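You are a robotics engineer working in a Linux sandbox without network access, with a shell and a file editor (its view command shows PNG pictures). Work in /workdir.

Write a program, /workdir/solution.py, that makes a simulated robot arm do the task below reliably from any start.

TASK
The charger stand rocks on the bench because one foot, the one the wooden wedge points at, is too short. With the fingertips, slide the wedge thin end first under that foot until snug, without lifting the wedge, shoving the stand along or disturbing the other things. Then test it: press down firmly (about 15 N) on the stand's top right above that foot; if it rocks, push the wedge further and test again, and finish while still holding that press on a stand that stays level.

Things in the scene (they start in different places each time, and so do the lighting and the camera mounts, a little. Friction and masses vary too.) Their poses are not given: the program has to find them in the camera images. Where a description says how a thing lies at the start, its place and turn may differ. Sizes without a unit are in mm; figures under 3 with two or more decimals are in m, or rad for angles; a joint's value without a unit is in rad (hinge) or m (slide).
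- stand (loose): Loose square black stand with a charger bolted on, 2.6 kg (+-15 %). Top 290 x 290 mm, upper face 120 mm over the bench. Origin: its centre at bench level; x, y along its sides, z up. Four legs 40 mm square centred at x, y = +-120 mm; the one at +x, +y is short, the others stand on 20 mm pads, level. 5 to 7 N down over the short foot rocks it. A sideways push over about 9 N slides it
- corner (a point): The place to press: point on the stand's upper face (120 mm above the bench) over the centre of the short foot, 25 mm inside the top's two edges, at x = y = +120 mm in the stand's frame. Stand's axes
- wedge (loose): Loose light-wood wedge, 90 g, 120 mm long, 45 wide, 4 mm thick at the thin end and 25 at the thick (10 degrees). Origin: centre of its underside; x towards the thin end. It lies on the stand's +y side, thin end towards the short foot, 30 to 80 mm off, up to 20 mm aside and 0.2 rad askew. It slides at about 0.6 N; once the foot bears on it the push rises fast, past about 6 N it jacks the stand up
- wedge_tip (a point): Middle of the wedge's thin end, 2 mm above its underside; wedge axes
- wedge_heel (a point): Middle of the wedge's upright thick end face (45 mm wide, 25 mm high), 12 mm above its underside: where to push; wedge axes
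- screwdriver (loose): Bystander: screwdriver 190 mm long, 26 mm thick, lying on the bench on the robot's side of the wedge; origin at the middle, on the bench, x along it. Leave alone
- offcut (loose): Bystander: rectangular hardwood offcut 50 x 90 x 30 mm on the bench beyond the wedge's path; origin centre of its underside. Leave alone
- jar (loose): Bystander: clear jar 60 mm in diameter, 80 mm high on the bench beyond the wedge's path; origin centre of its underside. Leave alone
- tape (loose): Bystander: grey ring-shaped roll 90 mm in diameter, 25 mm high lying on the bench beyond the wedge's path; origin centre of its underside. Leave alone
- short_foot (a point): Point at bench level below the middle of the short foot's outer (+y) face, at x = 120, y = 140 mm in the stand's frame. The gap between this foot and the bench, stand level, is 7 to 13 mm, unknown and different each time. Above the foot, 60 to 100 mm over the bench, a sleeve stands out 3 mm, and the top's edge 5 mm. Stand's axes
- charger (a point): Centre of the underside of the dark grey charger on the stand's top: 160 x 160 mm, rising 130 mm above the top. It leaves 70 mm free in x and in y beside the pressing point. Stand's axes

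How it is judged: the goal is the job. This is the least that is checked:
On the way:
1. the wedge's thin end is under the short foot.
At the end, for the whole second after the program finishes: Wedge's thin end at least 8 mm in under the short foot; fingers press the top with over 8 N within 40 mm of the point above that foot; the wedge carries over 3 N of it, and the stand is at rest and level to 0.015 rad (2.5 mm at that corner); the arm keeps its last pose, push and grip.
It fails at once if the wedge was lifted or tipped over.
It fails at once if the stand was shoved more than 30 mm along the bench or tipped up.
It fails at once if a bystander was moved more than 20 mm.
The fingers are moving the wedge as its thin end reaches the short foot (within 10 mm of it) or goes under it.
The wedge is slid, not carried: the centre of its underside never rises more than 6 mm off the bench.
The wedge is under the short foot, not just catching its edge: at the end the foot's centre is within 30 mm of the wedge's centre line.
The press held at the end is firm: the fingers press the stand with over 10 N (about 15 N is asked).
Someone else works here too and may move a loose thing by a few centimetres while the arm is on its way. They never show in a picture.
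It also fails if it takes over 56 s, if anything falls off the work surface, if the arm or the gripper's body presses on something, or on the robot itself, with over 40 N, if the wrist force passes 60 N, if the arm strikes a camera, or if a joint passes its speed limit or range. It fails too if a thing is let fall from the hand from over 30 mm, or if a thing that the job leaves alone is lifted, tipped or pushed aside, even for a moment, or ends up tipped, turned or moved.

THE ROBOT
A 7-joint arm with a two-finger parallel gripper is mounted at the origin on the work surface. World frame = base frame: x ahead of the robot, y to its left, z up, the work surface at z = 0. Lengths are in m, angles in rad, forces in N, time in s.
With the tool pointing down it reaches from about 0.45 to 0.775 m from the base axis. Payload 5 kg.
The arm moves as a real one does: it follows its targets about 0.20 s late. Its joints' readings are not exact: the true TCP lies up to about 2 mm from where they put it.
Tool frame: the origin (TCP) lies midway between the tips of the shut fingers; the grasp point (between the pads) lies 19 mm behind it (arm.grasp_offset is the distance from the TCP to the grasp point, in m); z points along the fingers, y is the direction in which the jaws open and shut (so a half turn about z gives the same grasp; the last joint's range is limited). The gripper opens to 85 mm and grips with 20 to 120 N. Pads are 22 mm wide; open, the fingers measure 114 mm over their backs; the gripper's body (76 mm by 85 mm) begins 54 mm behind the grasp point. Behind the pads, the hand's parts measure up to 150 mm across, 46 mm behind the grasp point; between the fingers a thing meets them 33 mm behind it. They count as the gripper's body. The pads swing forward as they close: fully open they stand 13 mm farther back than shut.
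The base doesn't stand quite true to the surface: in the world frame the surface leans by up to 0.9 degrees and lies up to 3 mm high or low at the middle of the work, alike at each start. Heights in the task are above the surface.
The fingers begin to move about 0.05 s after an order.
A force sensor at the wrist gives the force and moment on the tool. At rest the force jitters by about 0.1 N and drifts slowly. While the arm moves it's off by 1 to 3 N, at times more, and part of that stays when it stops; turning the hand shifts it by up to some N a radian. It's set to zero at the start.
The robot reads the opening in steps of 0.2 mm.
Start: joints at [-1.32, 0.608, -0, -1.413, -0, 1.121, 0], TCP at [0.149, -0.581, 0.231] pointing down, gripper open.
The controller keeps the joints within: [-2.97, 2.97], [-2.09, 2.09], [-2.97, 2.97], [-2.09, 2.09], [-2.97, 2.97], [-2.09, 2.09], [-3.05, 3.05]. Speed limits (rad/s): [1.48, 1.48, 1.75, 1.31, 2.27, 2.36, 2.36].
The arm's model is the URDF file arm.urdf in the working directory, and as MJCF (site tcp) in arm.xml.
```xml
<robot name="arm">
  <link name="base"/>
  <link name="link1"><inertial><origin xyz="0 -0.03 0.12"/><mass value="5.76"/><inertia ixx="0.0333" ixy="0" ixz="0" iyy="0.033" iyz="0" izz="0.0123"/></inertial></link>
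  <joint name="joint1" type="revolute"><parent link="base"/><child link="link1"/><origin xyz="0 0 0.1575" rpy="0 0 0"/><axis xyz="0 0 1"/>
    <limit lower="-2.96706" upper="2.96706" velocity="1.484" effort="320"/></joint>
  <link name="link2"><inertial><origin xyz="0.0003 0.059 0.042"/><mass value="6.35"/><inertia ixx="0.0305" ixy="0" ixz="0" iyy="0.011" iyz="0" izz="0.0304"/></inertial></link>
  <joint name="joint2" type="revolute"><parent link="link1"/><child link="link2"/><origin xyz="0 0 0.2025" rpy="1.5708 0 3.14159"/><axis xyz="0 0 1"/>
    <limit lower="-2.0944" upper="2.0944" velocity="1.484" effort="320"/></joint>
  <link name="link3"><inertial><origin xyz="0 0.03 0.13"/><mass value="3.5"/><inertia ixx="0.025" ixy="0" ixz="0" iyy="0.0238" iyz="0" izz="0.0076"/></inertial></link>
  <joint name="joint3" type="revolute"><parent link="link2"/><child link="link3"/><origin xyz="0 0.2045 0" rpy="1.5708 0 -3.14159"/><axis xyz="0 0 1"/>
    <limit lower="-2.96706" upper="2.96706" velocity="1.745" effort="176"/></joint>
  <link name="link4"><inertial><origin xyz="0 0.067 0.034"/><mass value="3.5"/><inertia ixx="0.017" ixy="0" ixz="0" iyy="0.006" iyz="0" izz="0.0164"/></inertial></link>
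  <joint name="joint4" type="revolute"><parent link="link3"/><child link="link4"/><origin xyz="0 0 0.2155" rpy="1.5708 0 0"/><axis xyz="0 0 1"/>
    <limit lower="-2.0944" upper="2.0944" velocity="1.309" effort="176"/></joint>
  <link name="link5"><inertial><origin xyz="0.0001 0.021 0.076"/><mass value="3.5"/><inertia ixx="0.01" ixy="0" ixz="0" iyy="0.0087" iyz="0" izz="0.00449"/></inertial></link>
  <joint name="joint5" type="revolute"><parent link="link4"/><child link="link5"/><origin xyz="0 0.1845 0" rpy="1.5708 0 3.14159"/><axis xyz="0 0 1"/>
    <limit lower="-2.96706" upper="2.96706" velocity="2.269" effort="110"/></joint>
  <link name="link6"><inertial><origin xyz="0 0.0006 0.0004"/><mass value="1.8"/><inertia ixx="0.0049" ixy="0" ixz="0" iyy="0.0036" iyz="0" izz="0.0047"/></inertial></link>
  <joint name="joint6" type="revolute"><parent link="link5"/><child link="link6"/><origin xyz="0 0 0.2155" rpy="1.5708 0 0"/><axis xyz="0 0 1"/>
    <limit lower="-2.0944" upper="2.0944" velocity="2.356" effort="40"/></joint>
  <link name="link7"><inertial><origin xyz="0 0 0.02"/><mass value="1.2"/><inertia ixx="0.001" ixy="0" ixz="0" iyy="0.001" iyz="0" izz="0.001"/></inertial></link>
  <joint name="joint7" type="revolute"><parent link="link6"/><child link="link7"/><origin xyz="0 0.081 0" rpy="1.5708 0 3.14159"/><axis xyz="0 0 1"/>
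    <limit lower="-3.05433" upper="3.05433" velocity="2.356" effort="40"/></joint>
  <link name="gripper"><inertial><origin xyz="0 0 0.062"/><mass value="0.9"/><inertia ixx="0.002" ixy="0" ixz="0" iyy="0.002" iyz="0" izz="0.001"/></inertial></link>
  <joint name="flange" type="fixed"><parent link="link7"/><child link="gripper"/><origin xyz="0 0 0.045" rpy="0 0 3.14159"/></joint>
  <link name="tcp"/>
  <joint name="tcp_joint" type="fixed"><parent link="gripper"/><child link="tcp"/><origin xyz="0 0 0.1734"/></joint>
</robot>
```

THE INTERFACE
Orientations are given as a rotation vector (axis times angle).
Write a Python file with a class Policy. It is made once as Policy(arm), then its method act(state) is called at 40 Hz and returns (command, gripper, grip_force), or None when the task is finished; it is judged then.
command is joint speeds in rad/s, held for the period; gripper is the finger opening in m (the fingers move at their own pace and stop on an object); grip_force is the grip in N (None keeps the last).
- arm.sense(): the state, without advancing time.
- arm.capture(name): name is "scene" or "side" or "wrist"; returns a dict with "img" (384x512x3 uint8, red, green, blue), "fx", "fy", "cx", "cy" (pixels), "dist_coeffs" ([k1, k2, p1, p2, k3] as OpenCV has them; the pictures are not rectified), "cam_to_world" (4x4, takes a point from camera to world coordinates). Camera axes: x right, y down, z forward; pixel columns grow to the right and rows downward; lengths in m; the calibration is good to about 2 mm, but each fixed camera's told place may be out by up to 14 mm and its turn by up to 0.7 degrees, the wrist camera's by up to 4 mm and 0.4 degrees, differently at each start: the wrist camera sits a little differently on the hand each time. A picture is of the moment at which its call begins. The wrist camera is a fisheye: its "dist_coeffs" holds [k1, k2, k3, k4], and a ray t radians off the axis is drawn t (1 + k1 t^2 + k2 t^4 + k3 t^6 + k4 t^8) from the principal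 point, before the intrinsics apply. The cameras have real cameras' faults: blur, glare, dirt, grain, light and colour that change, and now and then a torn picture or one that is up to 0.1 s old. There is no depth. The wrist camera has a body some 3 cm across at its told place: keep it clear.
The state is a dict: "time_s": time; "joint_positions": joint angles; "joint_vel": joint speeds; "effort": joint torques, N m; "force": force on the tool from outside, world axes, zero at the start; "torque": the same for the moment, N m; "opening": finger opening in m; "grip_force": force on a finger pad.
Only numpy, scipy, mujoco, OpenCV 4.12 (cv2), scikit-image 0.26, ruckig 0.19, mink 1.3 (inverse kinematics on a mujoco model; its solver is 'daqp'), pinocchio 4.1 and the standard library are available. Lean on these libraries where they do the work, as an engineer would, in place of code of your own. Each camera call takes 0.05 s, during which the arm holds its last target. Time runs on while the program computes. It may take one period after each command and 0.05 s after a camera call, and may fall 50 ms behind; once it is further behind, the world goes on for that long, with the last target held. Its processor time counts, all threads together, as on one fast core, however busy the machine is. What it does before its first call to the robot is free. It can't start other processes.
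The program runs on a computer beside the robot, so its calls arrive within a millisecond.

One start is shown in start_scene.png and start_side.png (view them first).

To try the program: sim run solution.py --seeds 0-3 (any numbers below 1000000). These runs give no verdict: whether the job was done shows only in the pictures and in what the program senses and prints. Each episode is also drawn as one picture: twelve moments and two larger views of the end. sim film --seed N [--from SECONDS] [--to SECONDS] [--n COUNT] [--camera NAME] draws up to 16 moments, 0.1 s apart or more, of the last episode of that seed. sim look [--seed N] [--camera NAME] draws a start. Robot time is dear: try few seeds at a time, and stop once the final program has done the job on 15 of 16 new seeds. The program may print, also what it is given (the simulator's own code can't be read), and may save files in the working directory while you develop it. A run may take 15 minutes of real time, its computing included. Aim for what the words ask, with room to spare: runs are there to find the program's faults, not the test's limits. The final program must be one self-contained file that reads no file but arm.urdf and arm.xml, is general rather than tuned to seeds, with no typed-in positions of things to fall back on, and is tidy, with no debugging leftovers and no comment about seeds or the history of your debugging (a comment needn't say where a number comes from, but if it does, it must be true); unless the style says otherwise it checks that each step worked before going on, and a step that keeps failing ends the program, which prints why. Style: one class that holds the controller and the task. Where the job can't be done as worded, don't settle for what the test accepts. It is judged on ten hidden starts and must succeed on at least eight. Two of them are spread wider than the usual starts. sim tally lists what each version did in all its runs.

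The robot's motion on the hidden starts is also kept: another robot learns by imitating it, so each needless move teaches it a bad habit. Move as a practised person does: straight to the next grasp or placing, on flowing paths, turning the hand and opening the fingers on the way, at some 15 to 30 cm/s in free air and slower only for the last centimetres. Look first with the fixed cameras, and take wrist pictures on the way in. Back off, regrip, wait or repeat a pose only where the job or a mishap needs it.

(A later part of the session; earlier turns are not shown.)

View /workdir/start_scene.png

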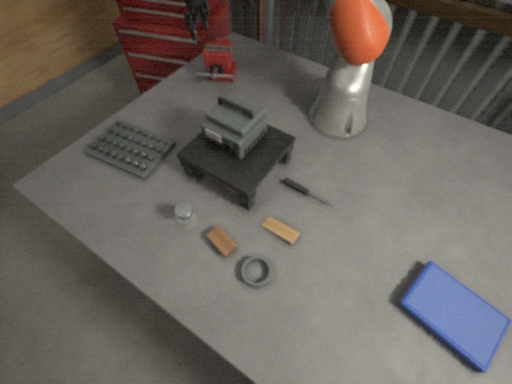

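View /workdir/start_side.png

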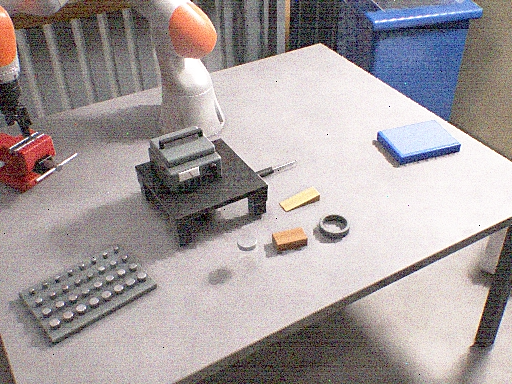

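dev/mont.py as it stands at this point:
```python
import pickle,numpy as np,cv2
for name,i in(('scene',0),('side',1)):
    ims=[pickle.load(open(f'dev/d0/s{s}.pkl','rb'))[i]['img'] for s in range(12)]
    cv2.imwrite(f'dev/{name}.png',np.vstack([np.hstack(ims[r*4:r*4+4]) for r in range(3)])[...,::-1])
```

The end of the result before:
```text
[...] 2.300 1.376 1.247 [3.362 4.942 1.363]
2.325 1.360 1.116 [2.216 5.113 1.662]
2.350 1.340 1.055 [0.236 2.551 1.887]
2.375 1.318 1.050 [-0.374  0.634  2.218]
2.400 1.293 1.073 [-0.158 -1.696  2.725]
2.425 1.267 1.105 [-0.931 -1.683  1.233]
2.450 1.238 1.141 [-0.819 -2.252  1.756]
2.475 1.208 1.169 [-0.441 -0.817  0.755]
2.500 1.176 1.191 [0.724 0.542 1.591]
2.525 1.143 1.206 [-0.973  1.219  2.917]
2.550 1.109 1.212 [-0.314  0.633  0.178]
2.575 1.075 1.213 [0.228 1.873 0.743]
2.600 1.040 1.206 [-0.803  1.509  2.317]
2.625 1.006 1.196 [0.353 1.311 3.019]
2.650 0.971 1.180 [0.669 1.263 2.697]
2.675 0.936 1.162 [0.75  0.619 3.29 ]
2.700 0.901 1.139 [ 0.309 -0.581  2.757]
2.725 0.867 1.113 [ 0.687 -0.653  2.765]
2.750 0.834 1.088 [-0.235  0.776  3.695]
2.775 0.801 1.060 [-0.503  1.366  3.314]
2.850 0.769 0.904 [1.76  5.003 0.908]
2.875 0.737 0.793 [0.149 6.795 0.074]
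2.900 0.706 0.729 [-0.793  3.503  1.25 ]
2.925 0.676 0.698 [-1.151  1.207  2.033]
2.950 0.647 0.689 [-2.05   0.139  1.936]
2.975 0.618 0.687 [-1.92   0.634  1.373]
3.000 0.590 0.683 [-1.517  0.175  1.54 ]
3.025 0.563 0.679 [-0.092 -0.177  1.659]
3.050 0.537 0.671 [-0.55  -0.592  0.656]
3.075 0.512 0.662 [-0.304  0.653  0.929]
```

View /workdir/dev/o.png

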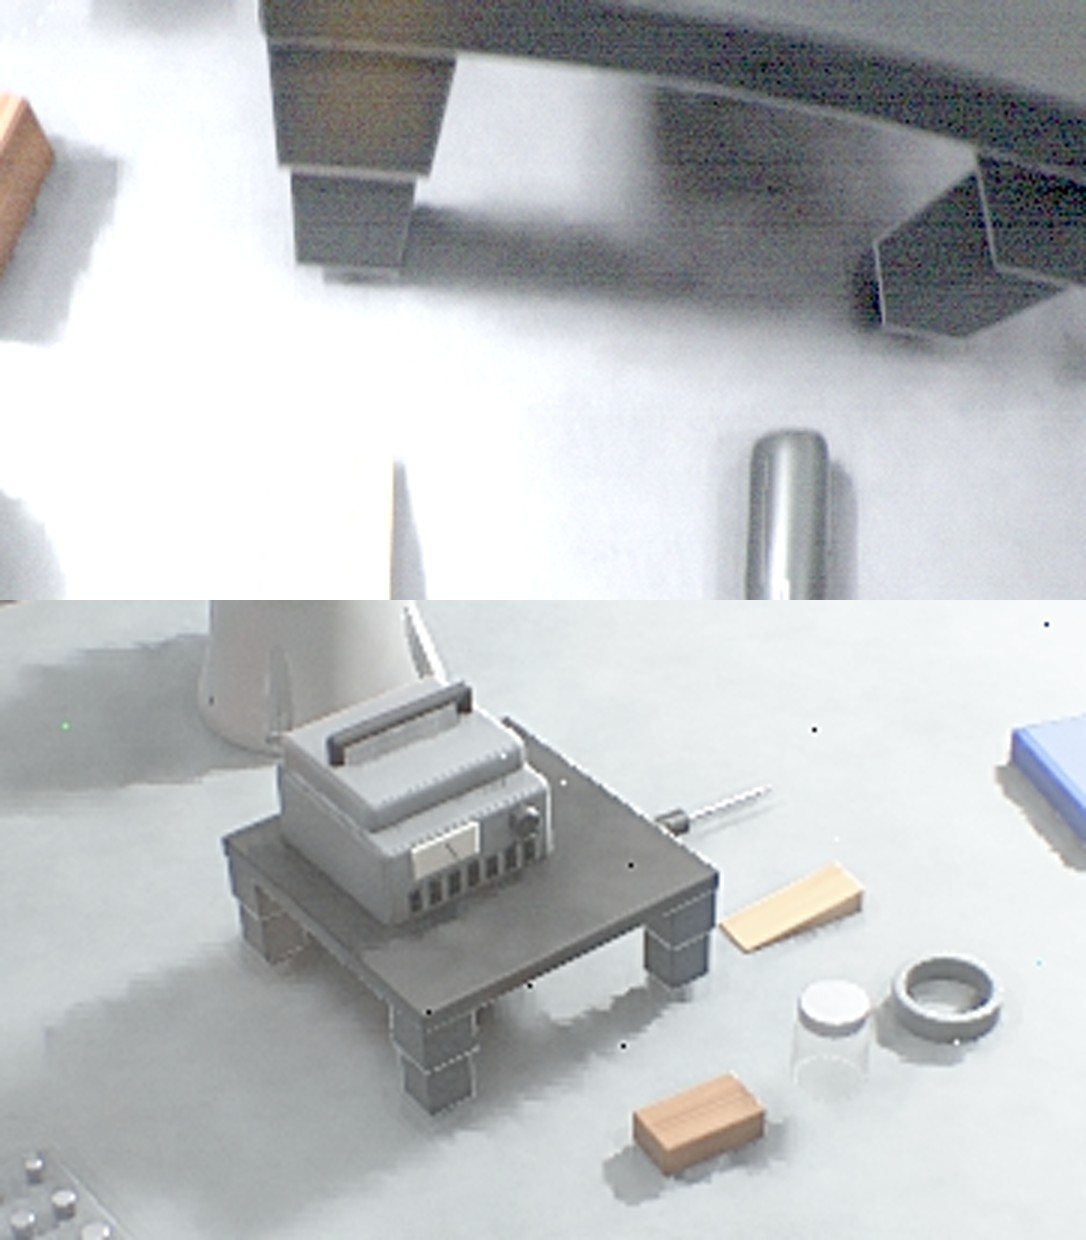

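```bash
cd /workdir && cat > solution.py <<'E'
"""Slide a wedge under a stand's short foot until snug, then test the stand with a firm press.

Seeing: outline models of the stand and the wedge are fitted to the pictures. All fits are solved
together with the cameras' mounting errors, so the wrist camera's view of the black stand corrects
the fixed cameras, which still see the pale wedge when glare hides it from the wrist camera.

Doing: two fingertips push the wedge's heel along an arc that aims it at the foot, then straight on
until the push rises. The press is force controlled; a corner that sinks under it has rocked.

A thing's pose is (x, y, yaw). The hand's pose is (x, y, z, yaw, tilt): its camera side faces along
yaw, and tilt swings the fingertips that way.
"""
from itertools import product

import cv2
import mink
import mujoco
import numpy as np
from scipy.interpolate import BSpline
from scipy.optimize import lsq_linear
from scipy.spatial import ConvexHull
from scipy.spatial.transform import Rotation

DT = 0.025
TIME_LIMIT = 54.0
JOINT_SPEEDS = np.array([1.48, 1.48, 1.75, 1.31, 2.27, 2.36, 2.36])
SHOULDER = np.array([0.0, 0.0, 0.36])
WRIST_REACH = 0.80              # shoulder to wrist, with the elbow still a little bent
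WRIST_TO_TCP = 0.30

# The things, in their own frames.
TOP_HEIGHT = 0.120
CHARGER_HEIGHT = 0.250
CORNER = (0.120, 0.120)
FOOT_FACE = (0.120, 0.140)
WEDGE_HALF = 0.060
WEDGE_SLOPE = 0.175
WEDGE_CENTROID = 0.046          # from the heel
WEDGE_GYRATION = 0.045          # radius of gyration of its friction on the bench

# The hand.
OPENING = 0.016                 # two fingertips apart on the heel keep the wedge from slewing
GRIP = 60.0
PAD_HALF = 0.011
PUSH_TILT = 0.40                # keeps the hand off the stand and the foot in the camera's view
PAD_CLEARANCE = 0.008           # of the pads' lowest edge over the bench while pushing
STEER_OFFSET = 0.011            # how far off centre the fingertips can be asked to bear

# Speeds, m/s, and acceleration, m/s^2.
FREE_SPEED = 0.30
SLIDE_SPEED = 0.05
FEEL_SPEED = 0.018
TOUCH_SPEED = 0.008
ACCELERATION = 0.6

# Depths of the thin end under the foot, m, and forces, N.
FEEL_DEPTH = 0.004
LEAST_DEPTH = 0.012
MOST_DEPTH = 0.066
SNUG_FORCE = 2.5
BUMP_FORCE = 8.0
TOUCH_FORCE = 1.5
PRESS_FORCE = 15.0
ROCK_SINK = 0.0010              # a corner that sinks more than this under the press has rocked
ATTEMPTS = 3

# The estimate: both poses, the bench's height and slopes, each camera's shift and turn, and last
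# the age of the picture being fitted. SPREAD holds the standard deviations of their priors.
SLOTS = {"stand": np.r_[0:3], "wedge": np.r_[3:6], "bench": np.r_[6:9],
         "scene": np.r_[9:15], "side": np.r_[15:21], "wrist": np.r_[21:27], "age": np.r_[27:28]}
SPREAD = np.r_[[1.0] * 6, 0.002, 0.008, 0.008, ([0.008] * 3 + [0.007] * 3) * 2,
               [0.0025] * 3, [0.004] * 3, 0.05]
BENCH_MIDDLE = np.array([0.6, 0.0])
CONTRAST = {"stand": 0.25, "wedge": 0.08}       # of a clear edge, in the thing's feature image
CLEAR_MATCH = 0.5
MOVED_MISFIT = 16.0             # chi-square past which a thing is no longer where it was


class Failure(Exception):
    """A step of the task cannot be done."""


def heading(yaw):
    return np.array([np.cos(yaw), np.sin(yaw)])


def wrap(angle):
    return (angle + np.pi) % (2 * np.pi) - np.pi


def turn(yaw):
    return np.array([[np.cos(yaw), -np.sin(yaw), 0], [np.sin(yaw), np.cos(yaw), 0], [0, 0, 1]])


def to_world(pose, point):
    return pose[:2] + turn(pose[2])[:2, :2] @ point


def to_local(pose, point):
    return (point - pose[:2]) @ turn(pose[2])[:2, :2]


def block(x, y, half_x, half_y, bottom, top):
    return np.array(list(product((x - half_x, x + half_x), (y - half_y, y + half_y), (bottom, top))))


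def faces(solids):
    """The six bounding planes of each eight-cornered solid."""
    return np.array([np.unique(ConvexHull(s).equations.round(7), axis=0) for s in solids])


def edge_samples(solids, spacing, axes=(0, 1, 2)):
    """Rows of (point, direction) along those edges of the solids that follow the given axes."""
    rows = []
    for solid, axis, i in product(solids, axes, range(8)):
        if not i & (4 >> axis):
            edge = solid[i | (4 >> axis)] - solid[i]
            length = np.linalg.norm(edge)
            count = int(length / spacing)
            rows += [np.r_[solid[i] + edge * (k + 0.5) / count, edge / length] for k in range(count)]
    return np.array(rows)


def build_models():
    """Planes that hide what lies behind them, and edge samples to look for, by name."""
    feet = list(product((-0.12, 0.12), repeat=2))
    top = [block(0, 0, 0.145, 0.145, 0.1, TOP_HEIGHT)]
    legs = [block(x, y, half, half, low, high) for x, y in feet
            for half, low, high in ((0.02, 0.012, 0.06), (0.023, 0.06, 0.1))]
    charger = [block(-0.03, -0.03, 0.085, 0.085, TOP_HEIGHT, CHARGER_HEIGHT)]
    wedge = block(0, 0, WEDGE_HALF, 0.0225, 0, 0.025)
    wedge[[5, 7], 2] = 0.004
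    hand = [block(0, 0, 0.014, 0.028, -0.06, 0.002), block(0, 0, 0.024, 0.07, -0.125, -0.035),
            block(0, 0, 0.046, 0.046, -0.175, -0.065), block(0, 0, 0.07, 0.07, -0.38, -0.175)]
    solids = {"stand": faces(top + legs + charger), "wedge": faces([wedge]), "hand": faces(hand)}
    edges = {"stand": np.vstack([edge_samples(top, 0.01), edge_samples(legs, 0.008, (2,))]),
             "wedge": edge_samples([wedge], 0.006)}
    return solids, edges


SOLIDS, EDGES = build_models()


def first_hit(planes, eye, targets):
    """Where rays from eye (0) through targets (1) first meet the solids; inf where they miss."""
    rate = np.einsum("sfk,nk->fsn", planes[..., :3], targets - eye) + 1e-12
    along = -(planes[..., :3] @ eye + planes[..., 3]).T[..., None] / rate
    enter = np.where(rate < 0, along, 0).max(axis=0).clip(0)
    leave = np.where(rate > 0, along, np.inf).min(axis=0)
    return np.where(enter < leave, enter, np.inf).min(axis=0)


def bench_height(estimate, xy):
    level, *slope = estimate[SLOTS["bench"]]
    return level + (xy - BENCH_MIDDLE) @ slope


def frame(estimate, thing):
    """Rotation and origin of a thing that rests on the leaning bench."""
    pose = estimate[SLOTS[thing]]
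    _, sx, sy = estimate[SLOTS["bench"]]
    lean = np.array([[1, 0, -sx], [0, 1, -sy], [sx, sy, 1]])
    return lean @ turn(pose[2]), np.r_[pose[:2], bench_height(estimate, pose[:2])]


def project(view, estimate, points):
    """Pixels of world points, allowing for the camera's mounting error and the picture's age."""
    told = view["cam_to_world"]
    error = estimate[SLOTS[view["name"]]] + estimate[-1] * view["twist"]
    rays = (points - told[:3, 3]) @ told[:3, :3] @ cv2.Rodrigues(error[3:])[0].T + error[:3]
    k = view["dist_coeffs"]
    if view["name"] == "wrist":
        radius = np.hypot(rays[:, 0], rays[:, 1]) + 1e-9
        angle = np.arctan2(radius, rays[:, 2])
        flat = rays[:, :2] * (angle * np.polyval(np.r_[k[::-1], 1], angle ** 2) / radius)[:, None]
    else:
        flat = rays[:, :2] / rays[:, 2:]
        x, y = flat.T
        r2 = x * x + y * y
        gain = np.polyval([k[4], k[1], k[0], 1], r2) + 2 * (k[2] * y + k[3] * x)
        flat = flat * gain[:, None] + r2[:, None] * [k[3], k[2]]
    return flat * [view["fx"], view["fy"]] + [view["cx"], view["cy"]]


def pixels(view, estimate, thing, points):
    rotation, origin = frame(estimate, thing)
    return project(view, estimate, points @ rotation.T + origin)


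def pixel_rates(view, estimate, thing, points, slots):
    """Derivatives of the points' pixels by the given entries of the estimate: (slot, point, 2)."""
    base = pixels(view, estimate, thing, points)
    nudged = estimate + 1e-5 * np.eye(len(estimate))[slots]
    return np.array([pixels(view, e, thing, points) - base for e in nudged]) / 1e-5


def sample(image, uv):
    return cv2.remap(image, uv.astype(np.float32, copy=False), None, cv2.INTER_LINEAR,
                     borderMode=cv2.BORDER_REPLICATE)


def feature_images(picture):
    """Images in which the stand (dark) and the wedge (warm in colour) stand out, in any light."""
    red, green, blue = cv2.split(cv2.GaussianBlur(picture.astype(np.float32), (0, 0), 1.0))
    grey = (red + green + blue) / 3
    light = cv2.blur(grey, (41, 41)) + 8
    balance = np.median(((red + 4) / (blue + 4))[96:288:4, 128:384:4])
    return {"stand": -grey / light, "wedge": (red - balance * blue) / light}


def outline(view, estimate, thing):
    """The thing's edge samples on its visible outline, and the same points 1 mm further out."""
    frames = {"stand": frame(estimate, "stand"), "hand": view["hand"]}
    rotation, origin = frame(estimate, thing)
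    camera = view["cam_to_world"][:3, 3]
    eye = (camera - origin) @ rotation
    points, directions = EDGES[thing][:, :3], EDGES[thing][:, 3:]
    across = np.cross(directions, points - eye)
    across /= np.linalg.norm(across, axis=1, keepdims=True)
    points, across = np.vstack([points, points]), np.vstack([across, -across])
    uv = pixels(view, estimate, thing, points)
    keep = np.all((uv > 6) & (uv < np.array(view["img"].shape[1::-1]) - 6), axis=1)
    for gap in (0.0005, 0.006):
        keep[keep] = np.isinf(first_hit(SOLIDS[thing], eye, (points + gap * across)[keep]))
    points, across = points[keep], across[keep]
    for other, (axes, centre) in frames.items():
        if other != thing:
            beside = (points + 0.003 * across) @ rotation.T + origin
            keep = first_hit(SOLIDS[other], (camera - centre) @ axes, (beside - centre) @ axes) > 1
            points, across = points[keep], across[keep]
    return points, points + 0.001 * across


def search(view, estimate, thing, shift, swing):
    """Try poses within shift (m) and swing (rad) of the estimate; return the best and its score."""
    points, outer = outline(view, estimate, thing)
    if len(points) < 16:
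        return estimate, 0.0
    some = np.linspace(0, len(points) - 1, min(len(points), 64)).astype(int)
    points, outer = points[some], outer[some]
    uv = pixels(view, estimate, thing, points)
    reach = (6 * (pixels(view, estimate, thing, outer) - uv)).astype(np.float32)
    rates = pixel_rates(view, estimate, thing, points, SLOTS[thing])
    step = {"stand": 0.04, "wedge": 0.1}[thing]
    shifts = 0.006 * np.arange(-round(shift / 0.006), round(shift / 0.006) + 1)
    swings = step * np.arange(-round(swing / step), round(swing / step) + 1)
    moves = np.stack(np.meshgrid(shifts, shifts, swings), axis=-1).reshape(-1, 3)
    tried = np.tensordot(moves.astype(np.float32), rates.astype(np.float32), 1) + uv.astype(np.float32)
    image = view["features"][thing]
    contrast = (sample(image, tried - reach) - sample(image, tried + reach)) / CONTRAST[thing]
    scores = np.tanh(contrast).mean(axis=1)
    best = np.argmax(scores - 0.05 * np.linalg.norm(moves / [shift, shift, swing], axis=1))
    found = estimate.copy()
    found[SLOTS[thing]] += moves[best]
    return found, float(scores[best])


def fit(view, estimate, thing):
    """Fit the thing's outline to the edges near it.

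    Returns the share of the outline that matched, and the evidence as a matrix Q: the squared
    misfit of any estimate e is [e, 1] Q [e, 1], with the picture's age eliminated.
    """
    points, outer = outline(view, estimate, thing)
    if len(points) < 16:
        return 0.0, None
    slots = np.concatenate([SLOTS[name] for name in (thing, "bench", view["name"], "age")])
    start, estimate = estimate, estimate.copy()
    prior = np.diag(SPREAD[slots] ** -2.0)
    normals = pixels(view, estimate, thing, outer) - pixels(view, estimate, thing, points)
    per_mm = np.linalg.norm(normals, axis=1)
    normals /= per_mm[:, None]
    noise = np.hypot(0.6, per_mm)
    offsets = np.arange(-10, 10.1, 0.5)
    for window in (3.0, 2.0, 1.5):
        uv = pixels(view, estimate, thing, points)
        profile = sample(view["features"][thing], uv[:, None] + offsets[:, None] * normals[:, None])
        drop = (profile[:, :-6] - profile[:, 6:]) / CONTRAST[thing]
        at = offsets[3:-3]
        peak = np.argmax(drop * np.exp(-0.5 * (at / (2 * window * noise[:, None])) ** 2), axis=1)
        near = drop.clip(1e-6) ** 4 * (abs(at - at[peak, None]) <= 2)
        gaps = near @ at / near.sum(axis=1)
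        strength = (2.5 * drop[np.arange(len(peak)), peak] - 0.25).clip(0, 1)
        rates = np.einsum("snk,nk->ns", pixel_rates(view, estimate, thing, points, slots), normals)
        step = np.zeros(len(slots))
        for _ in range(4):
            trust = strength / (1 + ((gaps - rates @ step) / (window * noise)) ** 2) ** 2
            weights = trust / (6 * noise ** 2)      # neighbouring samples share their errors
            step = np.linalg.solve(rates.T * weights @ rates + prior,
                                   rates.T * weights @ gaps - prior @ (estimate - start)[slots])
        rows = np.zeros((len(points), len(estimate) + 1))
        rows[:, slots], rows[:, -1] = rates, -gaps - rates @ estimate[slots]
        estimate[slots] += step
    evidence = rows.T * weights @ rows
    evidence[-2, -2] += SPREAD[-1] ** -2
    return float(trust.mean()), eliminate(evidence, SLOTS["age"])


def eliminate(evidence, slots):
    """What the evidence still says once the given entries may take any value."""
    return evidence - evidence[:, slots] @ np.linalg.pinv(evidence[np.ix_(slots, slots)]) @ evidence[slots]


def combine(evidence, estimate):
    """The estimate that best agrees with a list of evidence, and its misfit."""
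    centre = np.r_[estimate[:6], np.zeros(len(estimate) - 6)]
    rows = np.c_[np.eye(len(centre)), -centre] / SPREAD[:, None]
    total = sum(evidence, rows.T @ rows)
    best = np.linalg.solve(total[:-1, :-1], -total[:-1, -1])
    return best, total[-1, -1] + total[-1, :-1] @ best


def wooden_pieces(view):
    """Poses of the wedge-sized wooden patches on the bench ahead, each both ways round."""
    cell = 0.005
    grid = np.stack(np.meshgrid(np.arange(0.25, 0.95, cell), np.arange(-0.55, 0.65, cell), 0.014), axis=-1)
    grid = grid[:, :, 0]
    uv = project(view, np.zeros(len(SPREAD)), grid.reshape(-1, 3))
    warmth = sample(view["features"]["wedge"], uv.reshape(*grid.shape[:2], 2))
    warmth -= np.median(warmth)
    around = cv2.dilate(warmth, np.ones((9, 9), np.uint8))
    mask = (warmth > CONTRAST["wedge"]) & (warmth > around / 2)
    count, labels, stats, _ = cv2.connectedComponentsWithStats(mask.astype(np.uint8))
    for label in range(1, count):
        if 0.003 < stats[label, cv2.CC_STAT_AREA] * cell ** 2 < 0.01:
            xy = grid[labels == label][:, :2]
            spread, axes = np.linalg.eigh(np.cov(xy.T))
            if 0.09 < np.sqrt(12 * spread[1]) < 0.16:
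                yaw = np.arctan2(axes[1, 1], axes[0, 1])
                yield np.r_[xy.mean(axis=0), yaw]
                yield np.r_[xy.mean(axis=0), wrap(yaw + np.pi)]


def find_pair(view):
    """The best estimate, with its score, in which a wedge points at a foot of the stand."""
    options = [(None, 0.0)]
    for wedge in wooden_pieces(view):
        yaw = wrap(wedge[2] + np.pi / 2)
        foot = to_world(wedge, (WEDGE_HALF + 0.055, 0))
        estimate = np.zeros(len(SPREAD))
        estimate[:6] = np.r_[to_world(np.r_[foot, yaw], np.negative(FOOT_FACE)), yaw, wedge]
        estimate, _ = search(view, estimate, "stand", 0.08, 0.32)
        estimate, stand_score = search(view, estimate, "stand", 0.02, 0.08)
        estimate, wedge_score = search(view, estimate, "wedge", 0.012, 0.1)
        options.append((estimate, stand_score * max(wedge_score, 0)))
    return max(options, key=lambda option: option[1])


class Policy:
    """The task is a generator that yields one joint-speed command per control period."""

    def __init__(self, arm):
        cv2.setNumThreads(1)
        self.arm = arm
        self.model = mujoco.MjModel.from_xml_path("arm.xml")
        self.target = mink.Configuration(self.model)
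        self.sensed = mink.Configuration(self.model)
        self.hand_task = mink.FrameTask("tcp", "site", position_cost=1.0, orientation_cost=0.3)
        self.elbow_task = mink.PostureTask(self.model, cost=[1e-4, 1e-4, 3e-3, 1e-4, 1e-4, 1e-4, 1e-4])
        self.elbow_task.set_target(np.zeros(7))
        speeds = {f"joint{i + 1}": 0.85 * speed for i, speed in enumerate(JOINT_SPEEDS)}
        self.limits = [mink.ConfigurationLimit(self.model, min_distance_from_limits=0.03),
                       mink.VelocityLimit(self.model, speeds)]
        self.state = None
        self.forces = []
        self.pose = None            # of the hand, as commanded
        self.speed = 0.0
        self.estimate = np.zeros(len(SPREAD))
        self.evidence = {"stand": [], "wedge": []}
        self.task = self.run()

    def act(self, state):
        self.state = state
        self.sensed.update(np.array(state["joint_positions"]))
        self.forces.append(np.array(state["force"]))
        try:
            if state["time_s"] > TIME_LIMIT:
                raise Failure("out of time")
            command = next(self.task, None)
        except Failure as reason:
            print(f"Stopped: {reason}.")
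            return None
        return None if command is None else (command, OPENING, GRIP)

    # Seeing

    @property
    def stand(self):
        return self.estimate[SLOTS["stand"]]

    @property
    def wedge(self):
        return self.estimate[SLOTS["wedge"]]

    def capture(self, camera):
        state = self.arm.sense()
        view = dict(self.arm.capture(camera), name=camera, twist=np.zeros(6))
        self.sensed.update(np.array(state["joint_positions"]))
        hand = self.sensed.get_transform_frame_to_world("tcp", "site")
        view["hand"] = hand.rotation().as_matrix(), hand.translation()
        view["features"] = feature_images(view["img"])
        if camera == "wrist":
            mount = mink.SE3.from_matrix(view["cam_to_world"]).inverse() @ hand
            view["twist"] = mount.adjoint() @ self.sensed.get_frame_jacobian("tcp", "site") @ state["joint_vel"]
        return view

    def sight(self, view, thing, shift=0.06):
        """Evidence of where the thing is in this picture, or None if it does not show clearly."""
        guess, score = search(view, self.estimate, thing, shift, {"stand": 0.12, "wedge": 0.4}[thing])
        share, evidence = fit(view, guess, thing)
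        self.dbg = (guess, score, share)
        return evidence if min(score, share) > CLEAR_MATCH else None

    def misfit(self, evidence):
        return combine(evidence, self.estimate)[1]

    def note(self, thing, evidence):
        """Add evidence, forgetting what was known of the thing if it has been moved since."""
        known = sum(self.evidence.values(), [])
        moved = (self.misfit(known + [evidence]) - self.misfit(known + [eliminate(evidence, SLOTS[thing])])
                 > MOVED_MISFIT)
        self.evidence[thing] = ([] if moved else self.evidence[thing]) + [evidence]
        self.estimate, _ = combine(sum(self.evidence.values(), []), self.estimate)
        return moved

    def run(self):
        yield
E
cat > dev/tv.py <<'E'
import sys,pickle,time,numpy as np,cv2
sys.path.insert(0,'.'); import solution as S
np.set_printoptions(precision=4,suppress=True,linewidth=200)
class Arm:
    def sense(s): return s.c['st']
    def capture(s,n): return {k:v for k,v in s.c.items() if k not in('st','name')}
def draw(v,e,z=2):
    im=v['img']; im=np.clip(im*max(1,130/np.median(im)),0,255).astype('u1'); im=cv2.resize(im,None,fx=z,fy=z)
    allp=[]
    for th in('stand','wedge'):
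        p,_=S.outline(v,e,th)
        if len(p):
          uv=S.pixels(v,e,th,p); allp.append(uv)
          for u in (uv+.5)*z-.5: cv2.circle(im,tuple(np.round(u).astype(int).tolist()),1,(255,0,0) if th=='stand' else (0,0,255),-1)
    if v['name']!='wrist':
        a=np.vstack(allp); c=((a.min(0)+a.max(0))/2*z).astype(int); im=cv2.getRectSubPix(im,(512,384),(float(c[0]),float(c[1])))
    else: im=cv2.resize(im,(512,384),interpolation=3)
    return im
def sheet(ims,n=4):
    ims=ims+[ims[0]*0]*(-len(ims)%n)
    cv2.imwrite('dev/o.png',np.vstack([np.hstack(ims[i:i+n]) for i in range(0,len(ims),n)])[...,::-1])
if __name__=='__main__':
  ims=[]
  for s in range(14):
    cs=pickle.load(open(f'dev/d0/s{s}.pkl','rb')); arm=Arm(); P=S.Policy(arm); vs=[]
    for c in cs[:2]:
        arm.c=c; t=time.process_time(); v=P.capture(c['name']); t1=time.process_time(); e,sc=S.find_pair(v); vs.append((v,e,sc))
        print(s,c['name'],None if e is None else e[:6],'%.2f'%sc,len(list(S.wooden_pieces(v))),'%.3f %.3f'%(t1-t,time.process_time()-t1))
    P.estimate=max(vs,key=lambda o:o[2])[1]
    for v,_,_ in vs:
        for th in('stand','wedge'):
            t=time.process_time();ev=P.sight(v,th); m=None
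            if ev is not None: m=P.note(th,ev)
            print('    ',v['name'],th,'%.2f %.2f'%P.dbg[1:],m,'%.3f'%(time.process_time()-t))
    print('  ',P.estimate[:9],P.misfit(sum(P.evidence.values(),[])),S.to_local(P.stand,S.to_world(P.wedge,(.06,0)))-S.FOOT_FACE)
    ims+=[draw(v,P.estimate) for v,_,_ in vs]
  sheet(ims[:16])
E
OMP_NUM_THREADS=1 python dev/tv.py
```

View /workdir/dev/o.png

```text
0 scene [ 0.4895 -0.1594 -0.0962  0.6536  0.0885 -1.627 ] 0.62 4 0.022 0.224
0 side [ 0.4817 -0.148  -0.0555  0.645   0.0962 -1.5063] 0.73 4 0.006 0.159
     scene stand 0.64 0.71 False 0.018
     scene wedge 0.99 0.87 False 0.014
     side stand 0.73 0.63 False 0.018
     side wedge 1.00 0.73 False 0.018
   [ 0.4791 -0.1505 -0.1103  0.6447  0.0944 -1.6515 -0.0003 -0.0009 -0.004 ] 15.557724579703063 [0.0194 0.0617]
1 scene [ 0.4811  0.0316  0.1963  0.5509  0.3216 -1.2945] 0.78 2 0.011 0.104
1 side [ 0.4754  0.0312  0.1843  0.5435  0.3165 -1.2665] 0.72 4 0.004 0.133
     scene stand 0.78 0.95 False 0.020
     scene wedge 1.00 0.99 False 0.018
     side stand 0.72 0.69 False 0.021
     side wedge 1.00 0.96 False 0.016
   [ 0.4683  0.0335  0.1807  0.5342  0.3223 -1.365  -0.0008  0.0019 -0.004 ] 9.443517811829224 [-0.0018  0.0723]
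2 scene [ 0.5277 -0.128  -0.1037  0.671   0.1011 -1.7145] 0.59 4 0.010 0.178
2 side [ 0.5527 -0.1407 -0.0837  0.6957  0.0848 -1.6145] 0.59 4 0.004 0.122
     scene stand 0.59 0.68 False 0.015
     scene wedge 1.00 0.89 False 0.013
     side stand 0.64 0.59 False 0.014
     side wedge 0.99 0.90 False 0.014
   [ 0.5141 -0.1356 -0.0934  0.6636  0.093  -1.7385 -0.001   0.004   0.0008] 13.75477515719831 [0.0031 0.0417]
3 scene [ 0.4787 -0.1412  0.067   0.5803  0.1223 -1.3438] 0.65 4 0.010 0.172
3 side [ 0.4978 -0.1478  0.0239  0.6012  0.1116 -1.3069] 0.64 2 0.005 0.091
     scene stand 0.66 0.68 False 0.020
     scene wedge 0.99 0.85 False 0.018
     side stand 0.68 0.55 False 0.021
     side wedge 1.00 0.78 False 0.019
   [ 0.4667 -0.1427  0.061   0.5668  0.1211 -1.3958 -0.0008  0.0034 -0.0043] 17.862499239388853 [0.0028 0.0576]
4 scene [ 0.4298 -0.2206 -0.0719  0.5703  0.0476 -1.4427] 0.70 4 0.010 0.150
4 side [ 0.4289 -0.2239 -0.1203  0.5679  0.0439 -1.3711] 0.56 6 0.005 0.211
     scene stand 0.71 0.79 False 0.020
     scene wedge 1.00 0.79 False 0.019
     side stand 0.58 0.63 False 0.020
     side wedge 1.00 0.74 False 0.019
   [ 0.4217 -0.2133 -0.083   0.5597  0.0484 -1.4893 -0.0002  0.0005 -0.004 ] 13.915445993072353 [0.0056 0.0731]
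5 scene [ 0.5559 -0.2194 -0.0129  0.682   0.0352 -1.7437] 0.89 4 0.012 0.176
5 side [ 0.9349  0.1947 -3.3049  0.8288 -0.0747  1.5475] 0.11 2 0.006 0.085
     scene stand 0.90 0.88 False 0.019
     scene wedge 0.99 0.94 False 0.018
     side stand 0.44 0.53 None 0.017
     side wedge 0.65 0.74 False 0.014
   [ 0.5541 -0.2197 -0.0257  0.6768  0.0309 -1.7716 -0.0001  0.0004 -0.0014] 3.9470826350152493 [-0.0142  0.0546]
6 scene [ 0.4135 -0.2017  0.007   0.5375  0.0697 -1.4038] 0.65 4 0.012 0.159
6 side [ 0.4282 -0.1936 -0.0357  0.5479  0.0745 -1.3665] 0.51 2 0.005 0.071
     scene stand 0.66 0.72 False 0.016
     scene wedge 0.99 0.76 False 0.015
     side stand 0.53 0.47 None 0.016
     side wedge 0.99 0.58 False 0.015
   [ 0.4076 -0.1988  0.0115  0.5297  0.0696 -1.4727 -0.0004  0.003  -0.001 ] 11.080891926540062 [0.0104 0.0672]
7 scene [ 0.4766 -0.0717 -0.0496  0.6218  0.159  -1.4604] 0.63 2 0.012 0.089
7 side [ 0.4836 -0.0854 -0.0671  0.619   0.1472 -1.4579] 0.61 4 0.005 0.147
     scene stand 0.64 0.73 False 0.017
     scene wedge 1.00 0.79 False 0.014
     side stand 0.62 0.58 False 0.014
     side wedge 0.98 0.86 False 0.017
   [ 0.4665 -0.0709 -0.0476  0.6123  0.1554 -1.485  -0.0005  0.0013 -0.002 ] 11.911387741216458 [0.0228 0.0335]
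8 scene [ 0.4761 -0.0803  0.151   0.5597  0.1886 -1.4998] 0.71 4 0.009 0.177
8 side [ 0.4548 -0.0865  0.0786  0.5377  0.1809 -1.4522] 0.66 2 0.006 0.099
     scene stand 0.72 0.66 False 0.020
     scene wedge 0.99 0.83 False 0.019
     side stand 0.66 0.61 False 0.020
     side wedge 0.99 0.71 False 0.021
   [ 0.4556 -0.0789  0.1245  0.5377  0.1891 -1.5752 -0.0007  0.0024 -0.0042] 20.601878386805765 [-0.013   0.0562]
9 scene [ 0.4931 -0.1862  0.1285  0.5929  0.1058 -1.5623] 0.78 4 0.007 0.168
9 side [ 0.4891 -0.1936  0.1503  0.5849  0.0992 -1.5005] 0.57 6 0.005 0.211
     scene stand 0.79 0.81 False 0.016
     scene wedge 0.99 0.93 False 0.015
     side stand 0.55 0.62 False 0.017
     side wedge 1.00 0.93 False 0.015
   [ 0.4807 -0.1895  0.1327  0.5797  0.1007 -1.6218 -0.0007  0.0019  0.0013] 8.800431297742762 [0.0056 0.0756]
10 scene [ 0.4365 -0.1494 -0.0785  0.5662  0.1128 -1.6093] 0.68 4 0.004 0.151
10 side [ 0.4155 -0.1348 -0.0323  0.5367  0.1237 -1.4831] 0.64 2 0.006 0.071
     scene stand 0.68 0.75 False 0.017
     scene wedge 1.00 0.77 False 0.016
     side stand 0.64 0.59 False 0.020
     side wedge 0.99 0.65 False 0.019
   [ 0.4247 -0.1449 -0.0665  0.5486  0.1137 -1.6696 -0.0004  0.0029 -0.0027] 17.481495221843943 [-0.0155  0.0664]
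11 scene [ 0.5042 -0.2513 -0.0793  0.6647 -0.0257 -1.4501] 0.72 4 0.007 0.151
11 side [ 0.5063 -0.2489 -0.0999  0.6627 -0.0245 -1.3907] 0.77 4 0.006 0.133
     scene stand 0.73 0.73 False 0.016
     scene wedge 0.99 0.89 False 0.013
     side stand 0.81 0.70 False 0.016
     side wedge 1.00 0.91 False 0.015
   [ 0.4961 -0.248  -0.1008  0.6572 -0.028  -1.4933 -0.0004  0.0019 -0.0035] 10.804094446823001 [0.0288 0.036 ]
12 scene [ 0.4969 -0.1365 -0.0627  0.6289  0.1205 -1.4335] 0.79 4 0.004 0.148
12 side [ 0.4764 -0.1456 -0.0587  0.6036  0.1115 -1.3495] 0.66 4 0.004 0.118
     scene stand 0.81 0.90 False 0.017
     scene wedge 0.99 0.96 False 0.015
     side stand 0.66 0.58 False 0.016
     side wedge 1.00 0.93 False 0.015
   [ 0.4812 -0.1405 -0.0642  0.6085  0.1163 -1.4742 -0.0007  0.0054 -0.0015] 12.748620477039367 [0.0001 0.0652]
13 scene [ 0.4837 -0.0325 -0.0205  0.6282  0.2278 -1.3913] 0.74 4 0.005 0.137
13 side [ 0.5105 -0.033  -0.0689  0.6054  0.2378 -1.3197] 0.34 4 0.004 0.118
     scene stand 0.77 0.77 False 0.015
     scene wedge 1.00 0.89 False 0.015
     side stand 0.60 0.53 False 0.015
     side wedge 1.00 0.87 False 0.013
   [ 0.4598 -0.0239 -0.0491  0.6086  0.2323 -1.4387 -0.0005  0.0022 -0.0044] 17.698563730111346 [0.0268 0.0642]
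```

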